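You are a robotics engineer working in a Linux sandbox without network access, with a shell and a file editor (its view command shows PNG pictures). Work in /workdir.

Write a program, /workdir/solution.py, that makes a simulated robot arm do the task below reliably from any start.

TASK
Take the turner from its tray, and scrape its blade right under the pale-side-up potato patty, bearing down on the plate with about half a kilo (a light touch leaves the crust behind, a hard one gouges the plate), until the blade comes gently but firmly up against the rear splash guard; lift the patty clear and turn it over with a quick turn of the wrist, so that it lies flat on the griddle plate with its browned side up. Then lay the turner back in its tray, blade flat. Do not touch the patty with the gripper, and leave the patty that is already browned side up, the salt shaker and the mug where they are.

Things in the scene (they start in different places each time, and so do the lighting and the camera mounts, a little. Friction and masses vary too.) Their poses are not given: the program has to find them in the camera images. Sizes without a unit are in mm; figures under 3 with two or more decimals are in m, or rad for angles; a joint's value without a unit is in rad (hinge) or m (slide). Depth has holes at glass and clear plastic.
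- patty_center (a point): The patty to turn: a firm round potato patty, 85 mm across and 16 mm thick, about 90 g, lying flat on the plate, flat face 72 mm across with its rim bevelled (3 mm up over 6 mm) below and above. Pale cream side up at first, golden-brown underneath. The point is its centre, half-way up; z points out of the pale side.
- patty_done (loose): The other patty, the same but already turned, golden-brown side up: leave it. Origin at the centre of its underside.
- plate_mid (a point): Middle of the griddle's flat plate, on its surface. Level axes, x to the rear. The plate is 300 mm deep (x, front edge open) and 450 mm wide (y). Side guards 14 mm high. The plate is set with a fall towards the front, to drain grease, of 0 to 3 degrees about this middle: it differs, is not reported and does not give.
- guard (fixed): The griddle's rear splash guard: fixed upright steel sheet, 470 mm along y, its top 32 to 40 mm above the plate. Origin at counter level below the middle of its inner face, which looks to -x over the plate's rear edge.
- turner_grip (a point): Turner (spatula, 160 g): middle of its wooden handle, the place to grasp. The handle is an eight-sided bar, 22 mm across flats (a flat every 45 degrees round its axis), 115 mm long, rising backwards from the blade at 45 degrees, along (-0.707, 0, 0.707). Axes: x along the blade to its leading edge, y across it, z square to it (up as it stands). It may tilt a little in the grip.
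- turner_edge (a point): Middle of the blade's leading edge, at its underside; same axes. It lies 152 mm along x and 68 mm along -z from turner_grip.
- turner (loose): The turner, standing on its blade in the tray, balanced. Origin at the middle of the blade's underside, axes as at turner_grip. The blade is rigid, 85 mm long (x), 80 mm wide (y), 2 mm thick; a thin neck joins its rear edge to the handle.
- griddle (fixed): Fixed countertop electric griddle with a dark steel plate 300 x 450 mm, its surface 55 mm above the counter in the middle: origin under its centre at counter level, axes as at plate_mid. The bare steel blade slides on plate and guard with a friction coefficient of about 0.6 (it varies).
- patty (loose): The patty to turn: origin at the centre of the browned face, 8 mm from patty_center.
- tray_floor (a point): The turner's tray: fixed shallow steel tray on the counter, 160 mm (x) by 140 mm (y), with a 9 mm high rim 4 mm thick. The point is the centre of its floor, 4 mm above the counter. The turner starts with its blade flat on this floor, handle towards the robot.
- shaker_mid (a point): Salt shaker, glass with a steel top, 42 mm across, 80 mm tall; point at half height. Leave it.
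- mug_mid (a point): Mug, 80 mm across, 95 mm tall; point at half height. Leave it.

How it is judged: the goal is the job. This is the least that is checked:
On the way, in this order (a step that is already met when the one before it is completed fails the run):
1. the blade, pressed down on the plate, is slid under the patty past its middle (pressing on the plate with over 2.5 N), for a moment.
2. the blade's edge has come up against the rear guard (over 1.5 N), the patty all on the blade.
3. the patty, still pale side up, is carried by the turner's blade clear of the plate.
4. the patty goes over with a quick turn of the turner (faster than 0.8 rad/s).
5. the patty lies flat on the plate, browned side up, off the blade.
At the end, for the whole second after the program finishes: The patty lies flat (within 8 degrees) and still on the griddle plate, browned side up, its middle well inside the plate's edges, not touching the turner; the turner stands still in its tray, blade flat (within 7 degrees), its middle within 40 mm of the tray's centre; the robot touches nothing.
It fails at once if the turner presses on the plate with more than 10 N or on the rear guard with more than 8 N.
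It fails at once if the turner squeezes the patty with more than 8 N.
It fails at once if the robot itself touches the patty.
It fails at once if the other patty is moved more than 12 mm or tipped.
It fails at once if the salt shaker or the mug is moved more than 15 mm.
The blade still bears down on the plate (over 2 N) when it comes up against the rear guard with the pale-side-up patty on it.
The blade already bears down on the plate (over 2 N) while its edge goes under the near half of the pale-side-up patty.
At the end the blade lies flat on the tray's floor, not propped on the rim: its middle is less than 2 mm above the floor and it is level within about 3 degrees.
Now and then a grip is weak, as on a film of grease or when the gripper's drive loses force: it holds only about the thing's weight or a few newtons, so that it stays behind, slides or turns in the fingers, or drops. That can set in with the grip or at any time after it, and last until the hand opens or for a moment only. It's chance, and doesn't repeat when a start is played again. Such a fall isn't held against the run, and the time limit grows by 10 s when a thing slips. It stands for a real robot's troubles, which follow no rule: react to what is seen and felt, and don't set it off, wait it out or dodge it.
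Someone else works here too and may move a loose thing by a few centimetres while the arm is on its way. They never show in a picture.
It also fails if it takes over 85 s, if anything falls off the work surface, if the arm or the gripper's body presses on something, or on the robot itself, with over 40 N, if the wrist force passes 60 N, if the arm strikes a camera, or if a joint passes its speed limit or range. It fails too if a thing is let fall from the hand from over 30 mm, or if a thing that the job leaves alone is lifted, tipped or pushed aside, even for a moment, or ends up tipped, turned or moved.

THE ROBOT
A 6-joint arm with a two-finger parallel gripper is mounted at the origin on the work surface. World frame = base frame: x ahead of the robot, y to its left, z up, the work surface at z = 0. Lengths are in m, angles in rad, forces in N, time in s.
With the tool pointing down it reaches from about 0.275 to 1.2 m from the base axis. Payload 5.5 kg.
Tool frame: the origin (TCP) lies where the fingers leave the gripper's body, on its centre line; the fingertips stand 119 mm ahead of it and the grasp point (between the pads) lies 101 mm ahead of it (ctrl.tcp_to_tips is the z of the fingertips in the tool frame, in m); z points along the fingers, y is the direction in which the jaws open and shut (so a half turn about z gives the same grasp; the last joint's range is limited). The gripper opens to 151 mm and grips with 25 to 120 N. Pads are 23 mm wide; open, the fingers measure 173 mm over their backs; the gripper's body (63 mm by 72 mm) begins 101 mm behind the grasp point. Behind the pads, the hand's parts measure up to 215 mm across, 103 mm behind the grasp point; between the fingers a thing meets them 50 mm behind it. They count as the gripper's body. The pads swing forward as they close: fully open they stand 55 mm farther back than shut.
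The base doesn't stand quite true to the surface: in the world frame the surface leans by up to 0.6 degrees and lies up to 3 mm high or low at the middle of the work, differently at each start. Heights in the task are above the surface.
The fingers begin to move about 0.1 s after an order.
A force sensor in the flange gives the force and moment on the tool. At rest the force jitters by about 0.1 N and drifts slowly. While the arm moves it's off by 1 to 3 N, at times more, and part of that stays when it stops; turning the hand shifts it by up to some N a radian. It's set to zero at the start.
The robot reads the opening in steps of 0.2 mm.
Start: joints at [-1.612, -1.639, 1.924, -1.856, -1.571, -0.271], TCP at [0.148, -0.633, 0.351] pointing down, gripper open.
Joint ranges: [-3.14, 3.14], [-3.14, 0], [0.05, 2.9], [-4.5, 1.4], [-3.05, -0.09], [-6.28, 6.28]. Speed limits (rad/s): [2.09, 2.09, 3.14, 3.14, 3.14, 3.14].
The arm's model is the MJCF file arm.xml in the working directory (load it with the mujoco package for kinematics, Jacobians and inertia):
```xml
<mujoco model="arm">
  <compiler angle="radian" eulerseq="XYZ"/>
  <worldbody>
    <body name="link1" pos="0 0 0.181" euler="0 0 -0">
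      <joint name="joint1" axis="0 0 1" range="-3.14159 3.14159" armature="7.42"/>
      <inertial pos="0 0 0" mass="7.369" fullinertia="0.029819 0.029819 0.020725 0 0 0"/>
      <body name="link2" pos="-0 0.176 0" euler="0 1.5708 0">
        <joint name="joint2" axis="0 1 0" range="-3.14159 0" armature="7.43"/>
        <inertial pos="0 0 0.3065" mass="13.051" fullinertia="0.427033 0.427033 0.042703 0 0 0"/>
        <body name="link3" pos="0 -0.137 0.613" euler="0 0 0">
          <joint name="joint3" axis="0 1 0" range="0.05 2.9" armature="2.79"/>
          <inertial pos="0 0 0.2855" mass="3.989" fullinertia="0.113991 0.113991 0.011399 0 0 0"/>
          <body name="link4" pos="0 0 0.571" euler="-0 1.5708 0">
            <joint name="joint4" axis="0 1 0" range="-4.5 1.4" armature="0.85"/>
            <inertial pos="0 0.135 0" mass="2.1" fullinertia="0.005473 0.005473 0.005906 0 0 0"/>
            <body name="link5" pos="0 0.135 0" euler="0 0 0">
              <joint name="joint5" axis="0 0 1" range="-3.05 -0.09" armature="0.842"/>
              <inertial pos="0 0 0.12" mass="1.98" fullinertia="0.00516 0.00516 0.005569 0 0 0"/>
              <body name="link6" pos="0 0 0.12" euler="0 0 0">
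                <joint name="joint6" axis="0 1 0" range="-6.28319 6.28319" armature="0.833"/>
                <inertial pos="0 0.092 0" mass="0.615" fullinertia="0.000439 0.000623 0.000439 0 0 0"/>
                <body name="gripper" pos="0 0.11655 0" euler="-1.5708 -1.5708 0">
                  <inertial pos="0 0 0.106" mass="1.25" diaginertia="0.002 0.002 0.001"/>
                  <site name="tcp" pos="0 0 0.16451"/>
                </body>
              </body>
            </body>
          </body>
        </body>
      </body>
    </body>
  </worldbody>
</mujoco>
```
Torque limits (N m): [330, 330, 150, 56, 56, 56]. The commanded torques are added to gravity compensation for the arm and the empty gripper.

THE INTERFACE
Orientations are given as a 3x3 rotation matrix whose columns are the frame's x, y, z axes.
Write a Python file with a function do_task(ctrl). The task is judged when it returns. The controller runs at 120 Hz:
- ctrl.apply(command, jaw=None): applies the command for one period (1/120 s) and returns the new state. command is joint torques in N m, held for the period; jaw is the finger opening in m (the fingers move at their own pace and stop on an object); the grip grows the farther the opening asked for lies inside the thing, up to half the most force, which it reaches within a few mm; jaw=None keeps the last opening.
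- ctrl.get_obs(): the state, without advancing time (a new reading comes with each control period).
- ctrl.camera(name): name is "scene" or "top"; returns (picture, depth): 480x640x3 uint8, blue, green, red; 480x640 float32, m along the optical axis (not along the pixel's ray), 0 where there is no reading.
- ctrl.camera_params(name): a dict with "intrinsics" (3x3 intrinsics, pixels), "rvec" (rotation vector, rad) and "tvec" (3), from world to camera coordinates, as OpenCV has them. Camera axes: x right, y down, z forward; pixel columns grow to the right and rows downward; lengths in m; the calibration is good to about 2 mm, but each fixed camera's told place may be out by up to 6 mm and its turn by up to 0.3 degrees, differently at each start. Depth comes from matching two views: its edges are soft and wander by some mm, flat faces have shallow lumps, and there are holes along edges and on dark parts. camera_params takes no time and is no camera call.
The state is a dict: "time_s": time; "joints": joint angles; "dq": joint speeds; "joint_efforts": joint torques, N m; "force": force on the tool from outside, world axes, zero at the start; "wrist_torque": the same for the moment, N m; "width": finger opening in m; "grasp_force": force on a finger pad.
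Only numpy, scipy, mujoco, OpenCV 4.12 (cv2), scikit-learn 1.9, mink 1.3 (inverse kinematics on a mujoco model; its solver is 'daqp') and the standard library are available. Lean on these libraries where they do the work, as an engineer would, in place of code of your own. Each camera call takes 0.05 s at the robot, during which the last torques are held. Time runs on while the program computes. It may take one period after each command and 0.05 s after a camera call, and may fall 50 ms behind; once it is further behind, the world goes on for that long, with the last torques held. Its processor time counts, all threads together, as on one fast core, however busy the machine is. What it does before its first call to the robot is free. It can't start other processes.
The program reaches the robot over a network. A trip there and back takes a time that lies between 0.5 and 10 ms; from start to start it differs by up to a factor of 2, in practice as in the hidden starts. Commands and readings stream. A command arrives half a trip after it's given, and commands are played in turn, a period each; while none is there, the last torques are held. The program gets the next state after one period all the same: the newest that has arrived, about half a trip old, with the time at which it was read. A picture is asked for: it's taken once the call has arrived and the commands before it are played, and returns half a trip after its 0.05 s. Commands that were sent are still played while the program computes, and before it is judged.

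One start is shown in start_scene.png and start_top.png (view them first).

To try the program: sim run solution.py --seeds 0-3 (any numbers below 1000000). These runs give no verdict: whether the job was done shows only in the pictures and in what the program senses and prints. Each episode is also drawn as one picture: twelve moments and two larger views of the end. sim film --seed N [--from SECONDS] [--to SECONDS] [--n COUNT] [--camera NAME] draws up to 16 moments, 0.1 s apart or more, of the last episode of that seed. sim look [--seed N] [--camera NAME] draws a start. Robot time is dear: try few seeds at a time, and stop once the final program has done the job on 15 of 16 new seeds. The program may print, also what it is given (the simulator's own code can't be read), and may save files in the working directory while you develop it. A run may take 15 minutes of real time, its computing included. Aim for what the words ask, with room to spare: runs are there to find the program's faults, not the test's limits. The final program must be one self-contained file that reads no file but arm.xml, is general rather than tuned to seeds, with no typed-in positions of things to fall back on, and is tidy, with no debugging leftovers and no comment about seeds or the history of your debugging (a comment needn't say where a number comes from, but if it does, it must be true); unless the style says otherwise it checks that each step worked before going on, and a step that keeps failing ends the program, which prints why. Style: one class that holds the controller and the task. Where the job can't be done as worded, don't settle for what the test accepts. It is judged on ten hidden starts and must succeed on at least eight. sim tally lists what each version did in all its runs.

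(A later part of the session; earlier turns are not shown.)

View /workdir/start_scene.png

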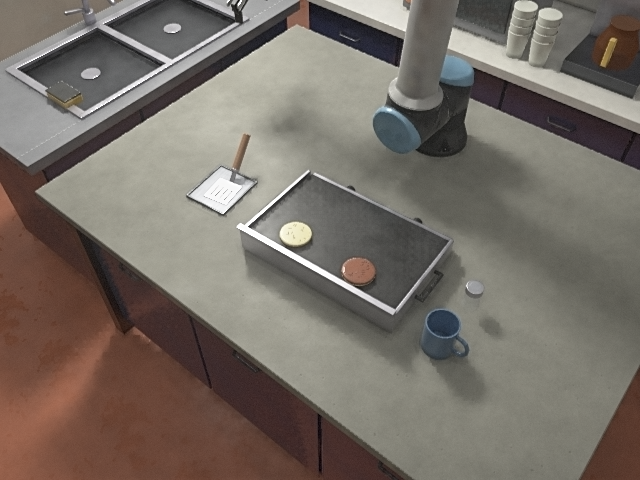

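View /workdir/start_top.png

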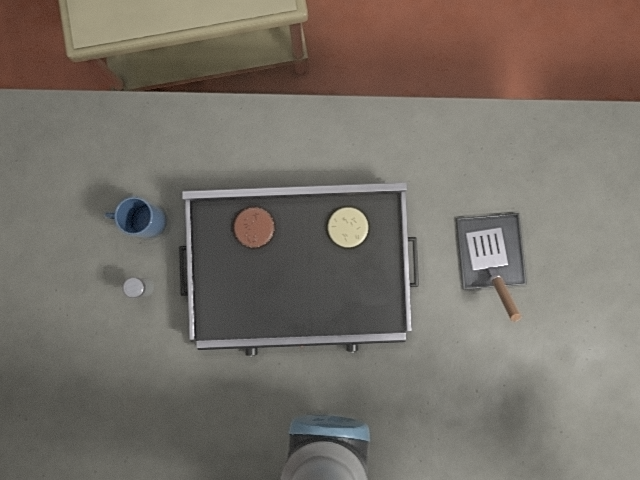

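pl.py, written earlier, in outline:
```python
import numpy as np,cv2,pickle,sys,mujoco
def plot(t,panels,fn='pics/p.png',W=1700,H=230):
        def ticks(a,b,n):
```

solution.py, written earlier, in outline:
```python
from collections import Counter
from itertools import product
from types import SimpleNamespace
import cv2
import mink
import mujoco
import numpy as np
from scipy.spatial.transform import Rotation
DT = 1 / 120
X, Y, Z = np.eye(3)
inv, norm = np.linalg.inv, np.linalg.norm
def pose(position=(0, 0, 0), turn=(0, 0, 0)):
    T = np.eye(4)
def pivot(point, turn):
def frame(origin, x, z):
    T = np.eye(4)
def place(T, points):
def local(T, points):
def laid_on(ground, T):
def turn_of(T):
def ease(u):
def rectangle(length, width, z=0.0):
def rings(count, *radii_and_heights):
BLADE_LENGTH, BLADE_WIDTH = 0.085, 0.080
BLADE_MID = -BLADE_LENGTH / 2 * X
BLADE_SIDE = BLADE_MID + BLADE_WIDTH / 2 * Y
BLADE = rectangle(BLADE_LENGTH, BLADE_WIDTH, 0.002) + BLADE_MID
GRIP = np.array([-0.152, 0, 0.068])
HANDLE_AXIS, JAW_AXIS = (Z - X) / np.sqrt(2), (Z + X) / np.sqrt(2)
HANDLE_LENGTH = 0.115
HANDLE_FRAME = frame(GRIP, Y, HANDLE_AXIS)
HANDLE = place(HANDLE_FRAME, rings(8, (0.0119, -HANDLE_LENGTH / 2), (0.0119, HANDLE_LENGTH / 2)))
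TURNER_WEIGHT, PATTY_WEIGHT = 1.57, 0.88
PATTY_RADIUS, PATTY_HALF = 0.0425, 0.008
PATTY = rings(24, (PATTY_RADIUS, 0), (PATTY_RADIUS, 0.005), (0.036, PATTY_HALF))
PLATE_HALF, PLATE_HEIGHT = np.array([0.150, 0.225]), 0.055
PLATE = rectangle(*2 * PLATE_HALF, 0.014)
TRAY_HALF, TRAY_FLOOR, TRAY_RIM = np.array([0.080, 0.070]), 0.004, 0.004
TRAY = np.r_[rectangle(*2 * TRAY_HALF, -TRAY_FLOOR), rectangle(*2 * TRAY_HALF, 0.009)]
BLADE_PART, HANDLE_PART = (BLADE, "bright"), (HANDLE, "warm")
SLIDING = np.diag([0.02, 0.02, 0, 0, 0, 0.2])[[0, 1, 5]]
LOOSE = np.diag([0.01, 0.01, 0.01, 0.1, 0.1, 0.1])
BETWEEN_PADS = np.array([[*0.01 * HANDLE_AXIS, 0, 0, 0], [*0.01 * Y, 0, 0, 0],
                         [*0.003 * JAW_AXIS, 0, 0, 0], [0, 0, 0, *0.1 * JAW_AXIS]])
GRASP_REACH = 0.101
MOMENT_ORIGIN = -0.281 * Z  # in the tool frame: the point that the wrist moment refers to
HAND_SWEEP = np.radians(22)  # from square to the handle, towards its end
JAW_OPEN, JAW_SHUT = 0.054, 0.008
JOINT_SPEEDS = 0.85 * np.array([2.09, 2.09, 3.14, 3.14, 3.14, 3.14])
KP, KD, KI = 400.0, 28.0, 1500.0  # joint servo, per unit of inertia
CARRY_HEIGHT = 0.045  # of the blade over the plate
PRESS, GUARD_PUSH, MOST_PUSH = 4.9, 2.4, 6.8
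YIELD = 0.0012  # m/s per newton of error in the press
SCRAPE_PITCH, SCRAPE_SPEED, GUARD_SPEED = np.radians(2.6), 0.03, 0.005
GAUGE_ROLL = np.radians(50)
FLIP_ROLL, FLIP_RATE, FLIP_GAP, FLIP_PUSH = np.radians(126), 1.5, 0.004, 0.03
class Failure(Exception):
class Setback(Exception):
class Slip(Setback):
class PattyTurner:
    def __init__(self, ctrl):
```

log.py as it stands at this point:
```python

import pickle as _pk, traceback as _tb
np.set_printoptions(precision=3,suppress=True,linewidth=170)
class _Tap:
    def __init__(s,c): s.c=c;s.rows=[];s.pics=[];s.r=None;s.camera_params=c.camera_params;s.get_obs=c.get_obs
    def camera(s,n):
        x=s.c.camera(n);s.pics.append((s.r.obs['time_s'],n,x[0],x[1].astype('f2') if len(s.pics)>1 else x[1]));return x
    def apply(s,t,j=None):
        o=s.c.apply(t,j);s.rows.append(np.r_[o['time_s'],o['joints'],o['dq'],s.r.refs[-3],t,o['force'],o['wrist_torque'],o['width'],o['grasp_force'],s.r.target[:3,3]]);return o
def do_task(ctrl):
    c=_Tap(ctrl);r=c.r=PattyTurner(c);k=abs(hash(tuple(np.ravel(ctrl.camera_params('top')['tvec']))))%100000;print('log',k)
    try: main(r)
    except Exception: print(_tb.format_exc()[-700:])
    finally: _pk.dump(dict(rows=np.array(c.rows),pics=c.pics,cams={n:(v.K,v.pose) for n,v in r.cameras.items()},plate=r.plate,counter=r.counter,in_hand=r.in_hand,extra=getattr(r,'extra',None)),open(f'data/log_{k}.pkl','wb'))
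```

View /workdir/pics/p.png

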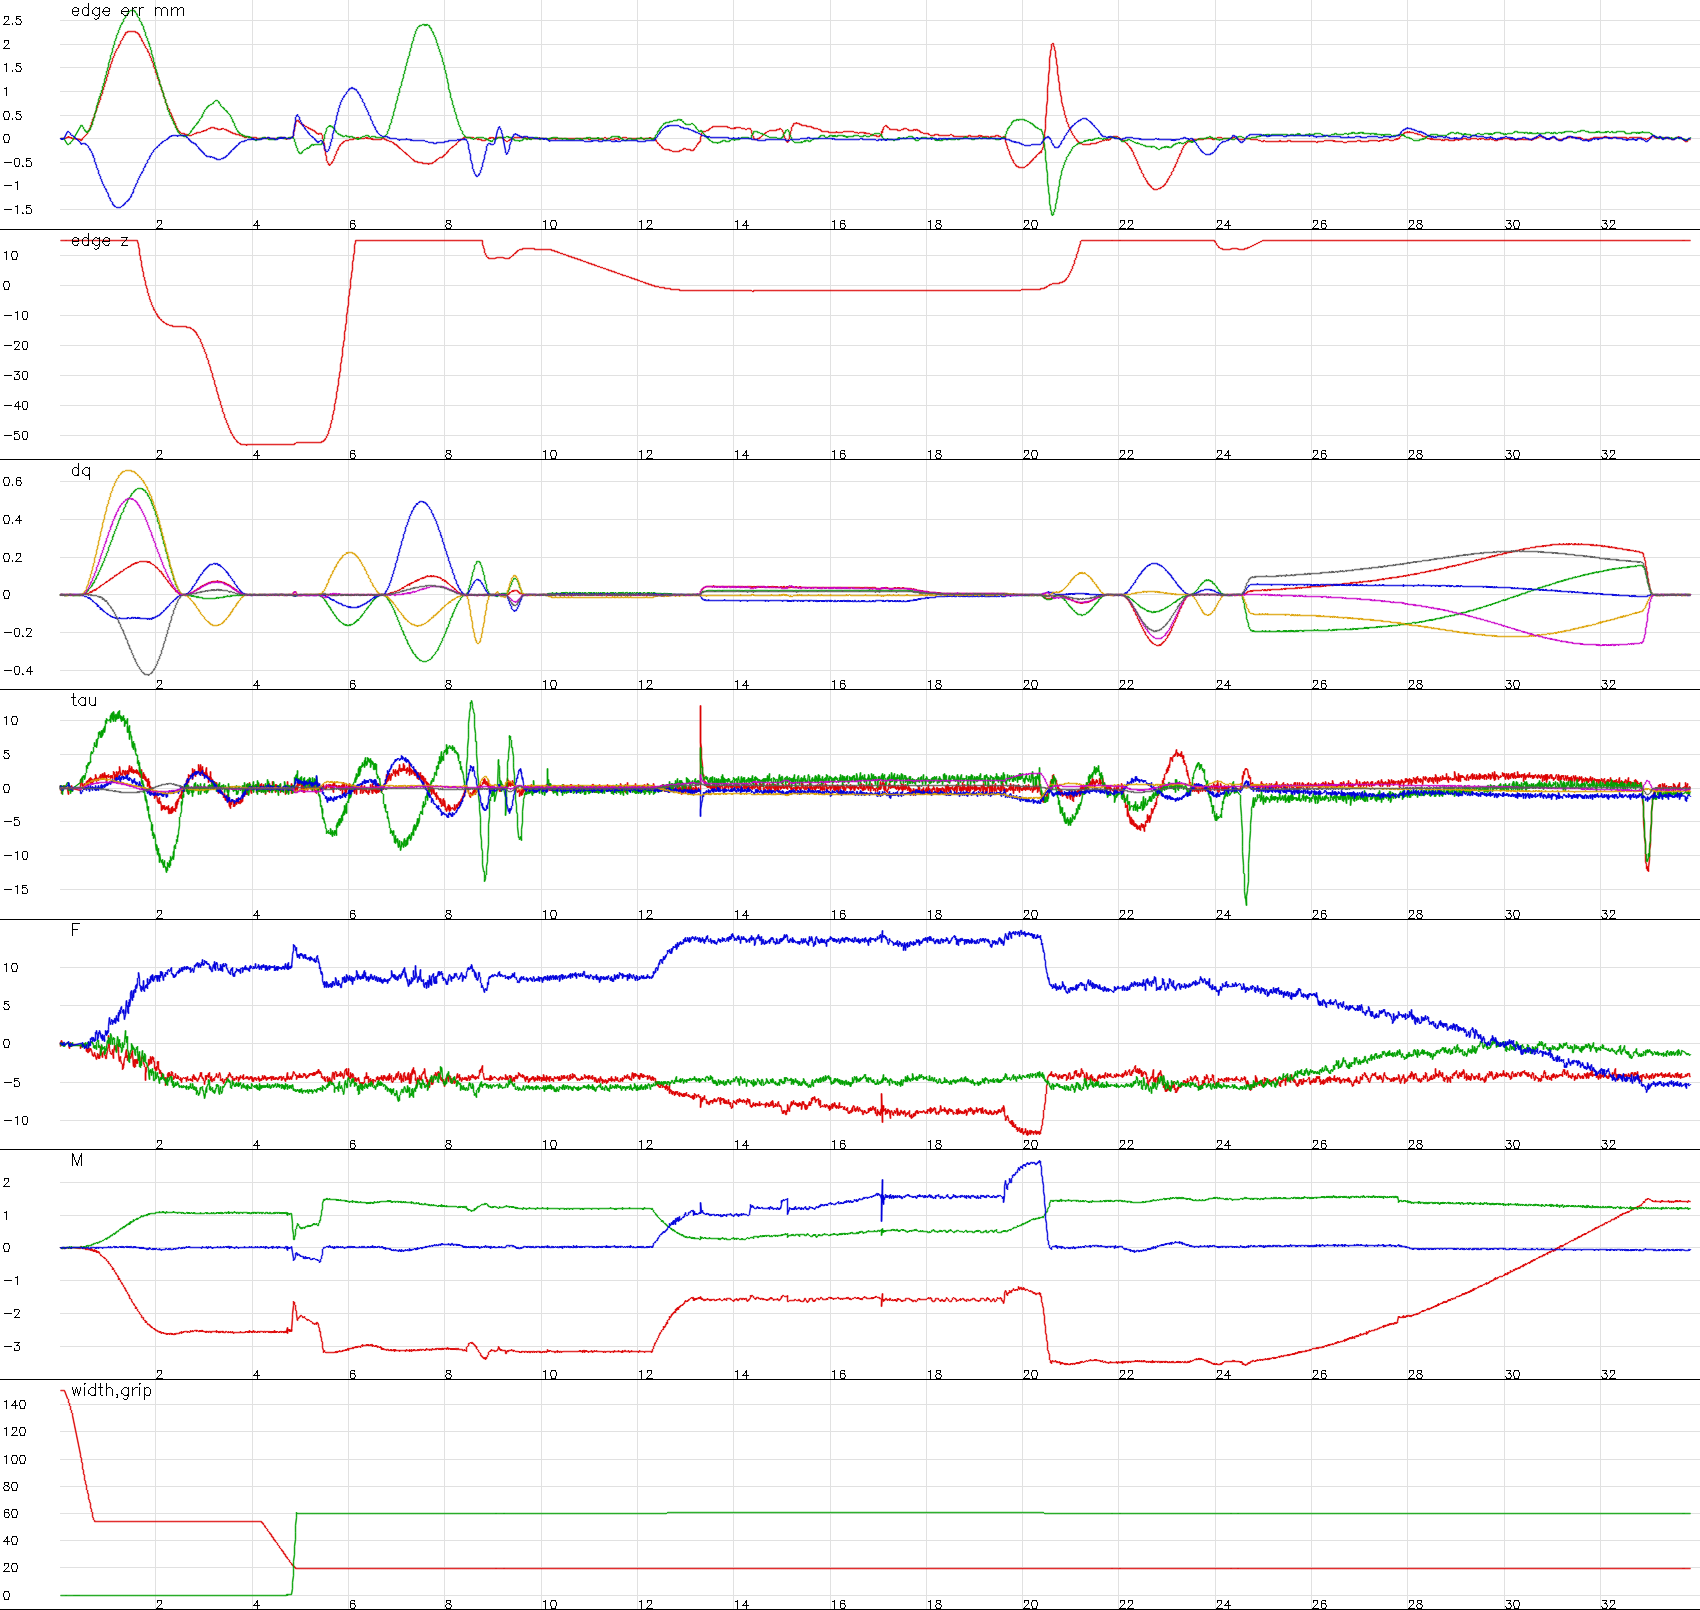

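```bash
cd /workdir; sed -i 's/cams={n:(v.K,v.pose) for n,v in r.cameras.items()}/cams={v.name:(v.K,v.pose) for v in r.cameras},tray=r.tray/; s/in_hand=r.in_hand,/in_hand=getattr(r,"ih",None),/' log.py
sed -i 's/    def c(p):/    def c(p):\n        r.ih=r.in_hand;r.extra=r.tare/' e3.py
cat solution.py e3.py log.py > t.py; sim run t.py --seeds 1-2; python pl.py 73721 17 37
```

View /workdir/pics/p.png

```text
seed 1: ran (48.52 s, 0.07 s of it while the program computed)
  peaks (forces smoothed over 0.04 s; joint_speed as a share of its limit): {'wrist_N': 7.75, 'joint_speed': 0.85}
  printed:
    log 73721
      0.8 s     turner None True
      1.3 s     turner (array([-0.9, 13.3, -0. ]), array([ 0. , -0. ,  3.3])) True
      3.6 s     turner (array([-0.9, 13.4, -0. ]), array([ 0. , -0. ,  3.3])) True
      6.8 s     sight True [-0.6  0.6  0.4] -1.4 seen 1.00
      6.8 s  holding the turner
     10.0 s     sight True [ 0.1 -1.4  0.7] -0.7 seen 1.00
     13.7 s     touch -4.5
     15.2 s     sight True [ 0.  -1.3  1. ] -0.6 seen 1.00
     16.4 s     sight True [-0.2 -1.5  0.4] -0.2 seen 1.00
     18.4 s     touch -2.0
     18.6 s     scrape [0.082 0.086 0.008] other [ 0.077 -0.091  0.008]
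     28.0 s  at the guard: pressed with 2.9 to 6.2 N, drag 5.6 N, push 6.8 N
     29.0 s     stop [147.9  85.7  -1.7]
     32.2 s     sight True [-0.4 -1.  -1.3] -0.3 seen 0.74
     35.3 s  turned the wrist at 1.2 rad/s
     39.0 s  the patty lies browned side up, (-50, 7) mm from the plate's middle
     39.3 s     sight True [-0.8  3.6 -0.5] 1.0 seen 1.00
     41.5 s     sight True [-2.1  5.  -2. ] 1.1 seen 0.78
     42.6 s     sight True [-2.   5.  -1.1] 0.8 seen 1.00
     44.5 s     touch 0.6
     47.0 s     turner (array([-0.3,  0.1, -0. ]), array([ 0. , -0. ,  0.6])) True
     47.0 s  done: the turner stands in its tray
     47.0 s     end [array([ 0.077, -0.091,  0.008]), array([-0.05 ,  0.007,  0.008])]
seed 2: ran (44.98 s, 0.06 s of it while the program computed)
  peaks (forces smoothed over 0.04 s; joint_speed as a share of its limit): {'wrist_N': 7.81, 'joint_speed': 0.86}
  printed:
    log 26859
      0.8 s     turner None True
      1.3 s     turner (array([11.7,  7.5,  0. ]), array([0. , 0. , 4.9])) True
      3.7 s     turner (array([11.7,  7.5, -0. ]), array([-0. ,  0. ,  4.9])) True
      6.8 s     sight True [ 2.4 -0.1  0.1] -1.7 seen 0.99
      6.8 s  holding the turner
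     10.0 s     sight True [ 1.5 -0.2  2.3] -0.9 seen 0.98
     13.6 s     touch -3.9
     15.2 s     sight True [ 1.5 -0.   2.5] -0.8 seen 1.00
     16.1 s     sight True [1.4 0.2 2.5] -1.1 seen 1.00
     17.8 s     touch 0.6
     18.0 s     scrape [ 0.08  -0.095  0.008] other [0.076 0.105 0.008]
     24.9 s  at the guard: pressed with 3.9 to 5.3 N, drag 4.1 N, push 7.0 N
     25.9 s     stop [147.9 -94.6  -0.1]
     28.3 s     sight True [1.2 1.1 3.1] -0.7 seen 0.74
     31.5 s  turned the wrist at 1.1 rad/s
     35.5 s  the patty lies browned side up, (-34, -25) mm from the plate's middle
     35.8 s     sight True [2.1 4.6 2.9] 1.0 seen 0.99
     37.7 s     sight True [2.6 5.4 1.5] 1.1 seen 0.76
     38.9 s     sight True [2.6 5.  1. ] 0.7 seen 0.98
     41.0 s     touch -1.8
     43.5 s     turner (array([0.3, 0.8, 0. ]), array([-0. ,  0. ,  0.9])) True
     43.5 s  done: the turner stands in its tray
     43.5 s     end [array([0.076, 0.105, 0.008]), array([-0.034, -0.025,  0.008])]
seed 1 drawn, picture: /workdir/pics/film_12_1.png
seed 2 drawn, picture: /workdir/pics/film_12_2.png
2 run
```

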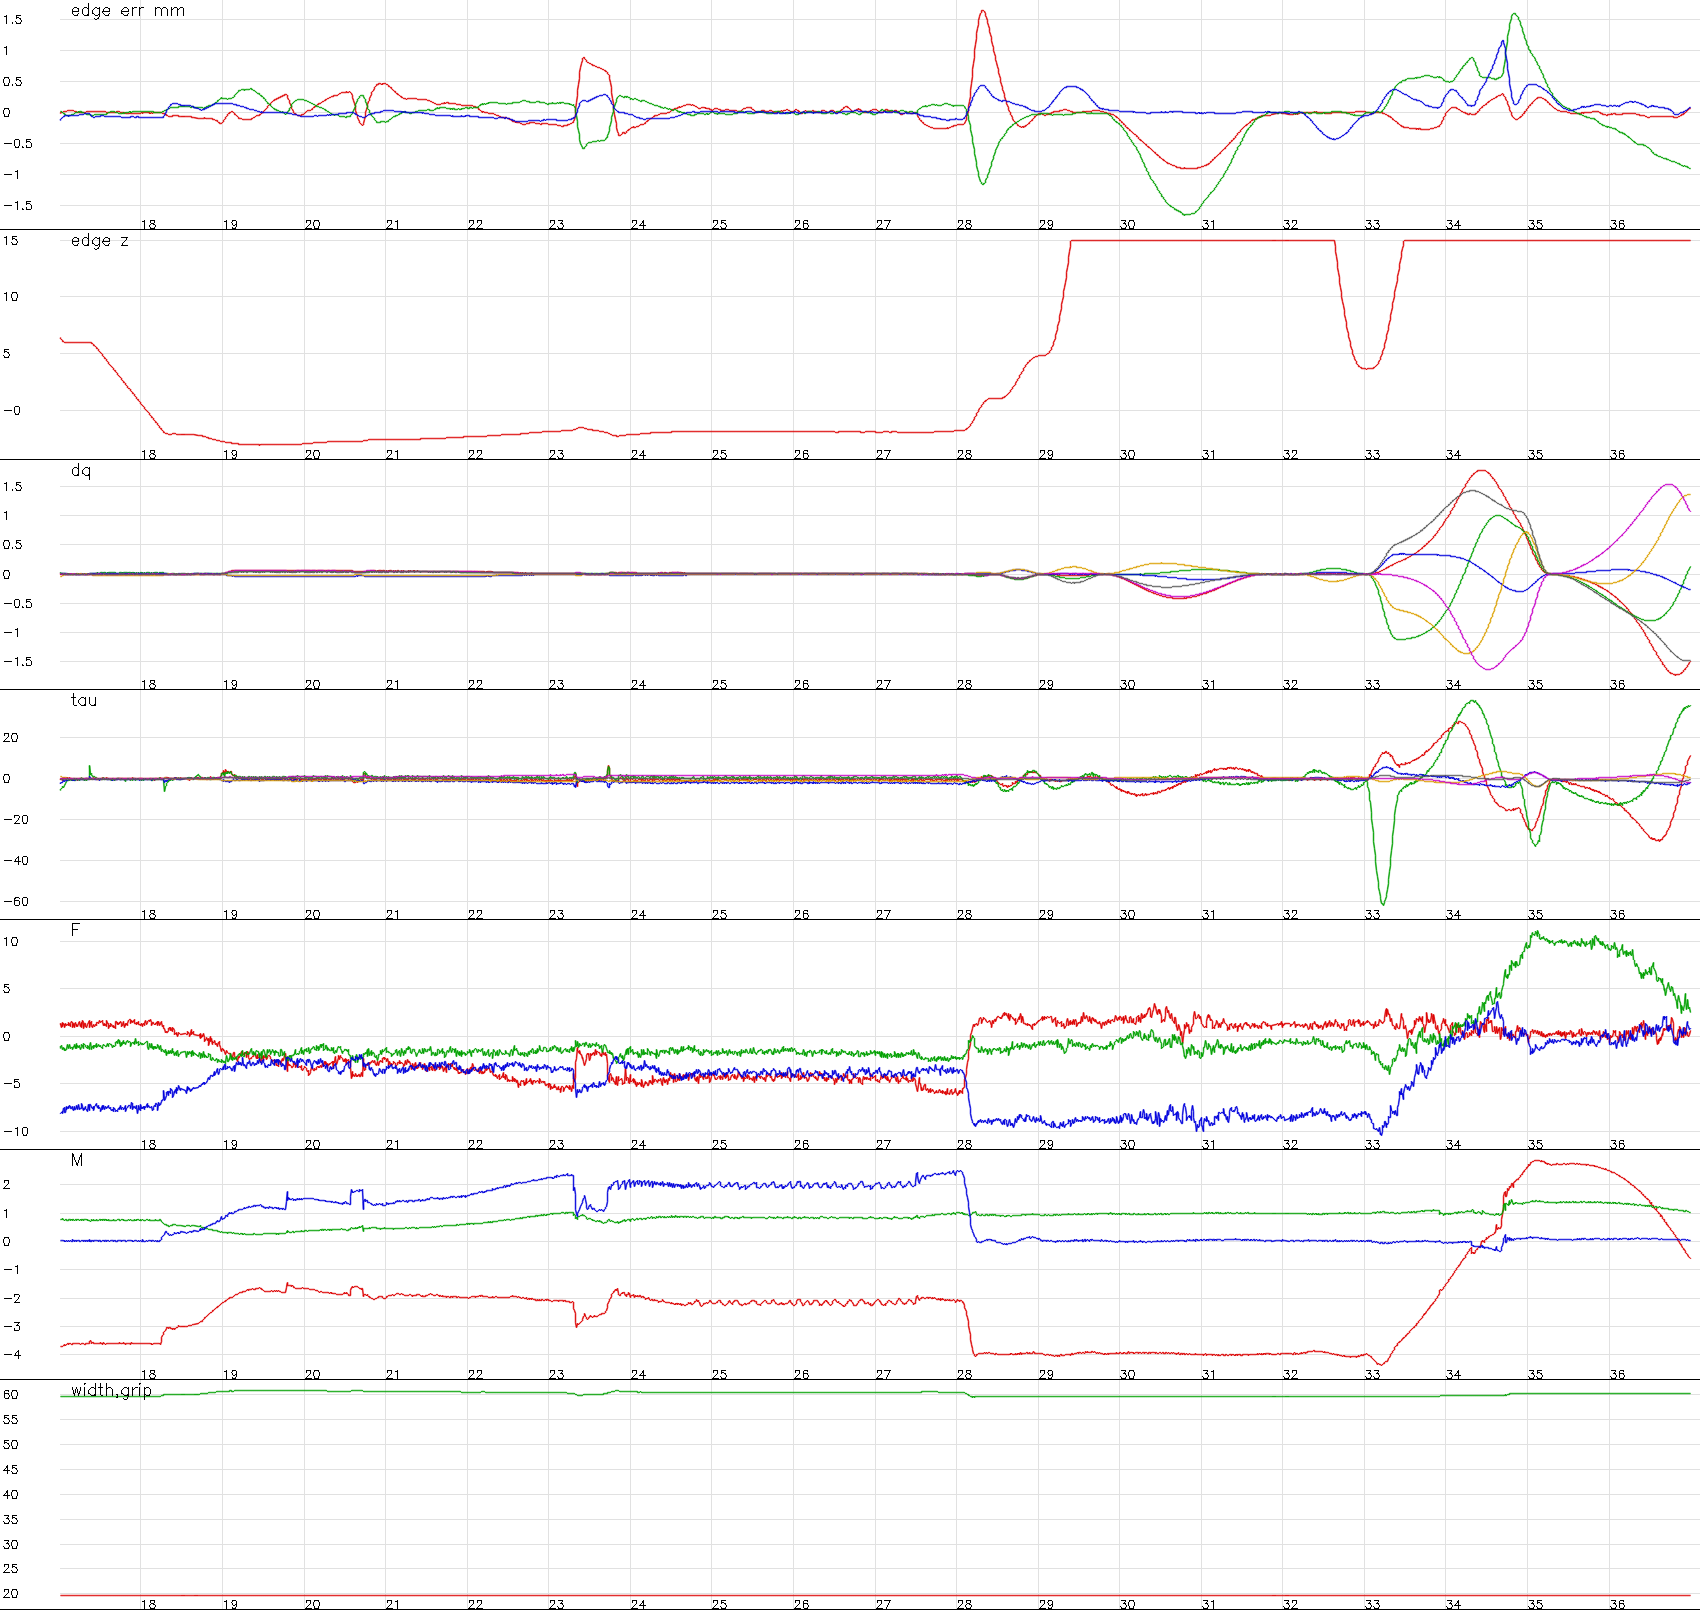

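```bash
cd /workdir; cat > res.py <<'E'
from pl import *
from solution import *
from scipy.signal import savgol_filter as sg
def resid(k):
    L=pickle.load(open(f'data/log_{k}.pkl','rb'));r=L['rows'];T=np.array([fk(q) for q in r[:,1:7]]);R=T[:,:3,:3]
    at=lambda p:T[:,:3,3]+R@p;O=at(MOMENT_ORIGIN);ih=L['in_hand'];cols=[];F=0
    for ms,p in((1.25,-.0585*Z),(.16,place(ih,(-.07,0,.015)))):
        c=at(p);f=ms*(-9.81*Z-sg(c,15,3,deriv=2,delta=DT,axis=0));cols.append(np.cross(c-O,f));F=F+f+ms*9.81*Z
    n=slice(150,500);g=(cols[0][n]*r[n,28:31]).sum()/(cols[0][n]**2).sum()
    M=r[:,28:31]-g*cols[0]-cols[1]*(r[:,32:33]>5)
    z=np.array([local(L['plate'],at(place(ih,p)))[:,2] for p in np.r_[BLADE,BLADE-.002*Z,HANDLE]])
    return r,M,r[:,25:28]-F,np.c_[z[:8].min(0),z[8:].min(0)]*1e3,np.degrees(np.arccos(np.clip((R@ih[:3,2])@L['plate'][:3,2],-1,1)))
if __name__=="__main__":
  o=[]
  for a in sys.argv[1:]:
    k,a,b=a.split(':');r,M,F,z,ro=resid(k);s=(r[:,0]>float(a))&(r[:,0]<float(b))
    plot(r[s,0],[('M',M[s]),('F',F[s]-F[s][:20].mean(0)),('z blade, handle',np.minimum(z[s],25)),('roll, width, grip',np.c_[ro,r[:,31:33]*(1e3,1)][s])],W=1900//(len(sys.argv)-1),H=260);o.append(cv2.imread('pics/p.png'))
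  cv2.imwrite('pics/p.png',np.hstack(o))
E
python res.py 73721:11.6:14.3 73721:33:35.6 26859:11.6:14.3 26859:29:31.8; sim film --seed 1 --from 33.8 --to 35.3 --n 16 --camera scene
```

View /workdir/pics/p.png

View /workdir/pics/film_12_1.png

```text
picture: /workdir/pics/part_1_1.png
```

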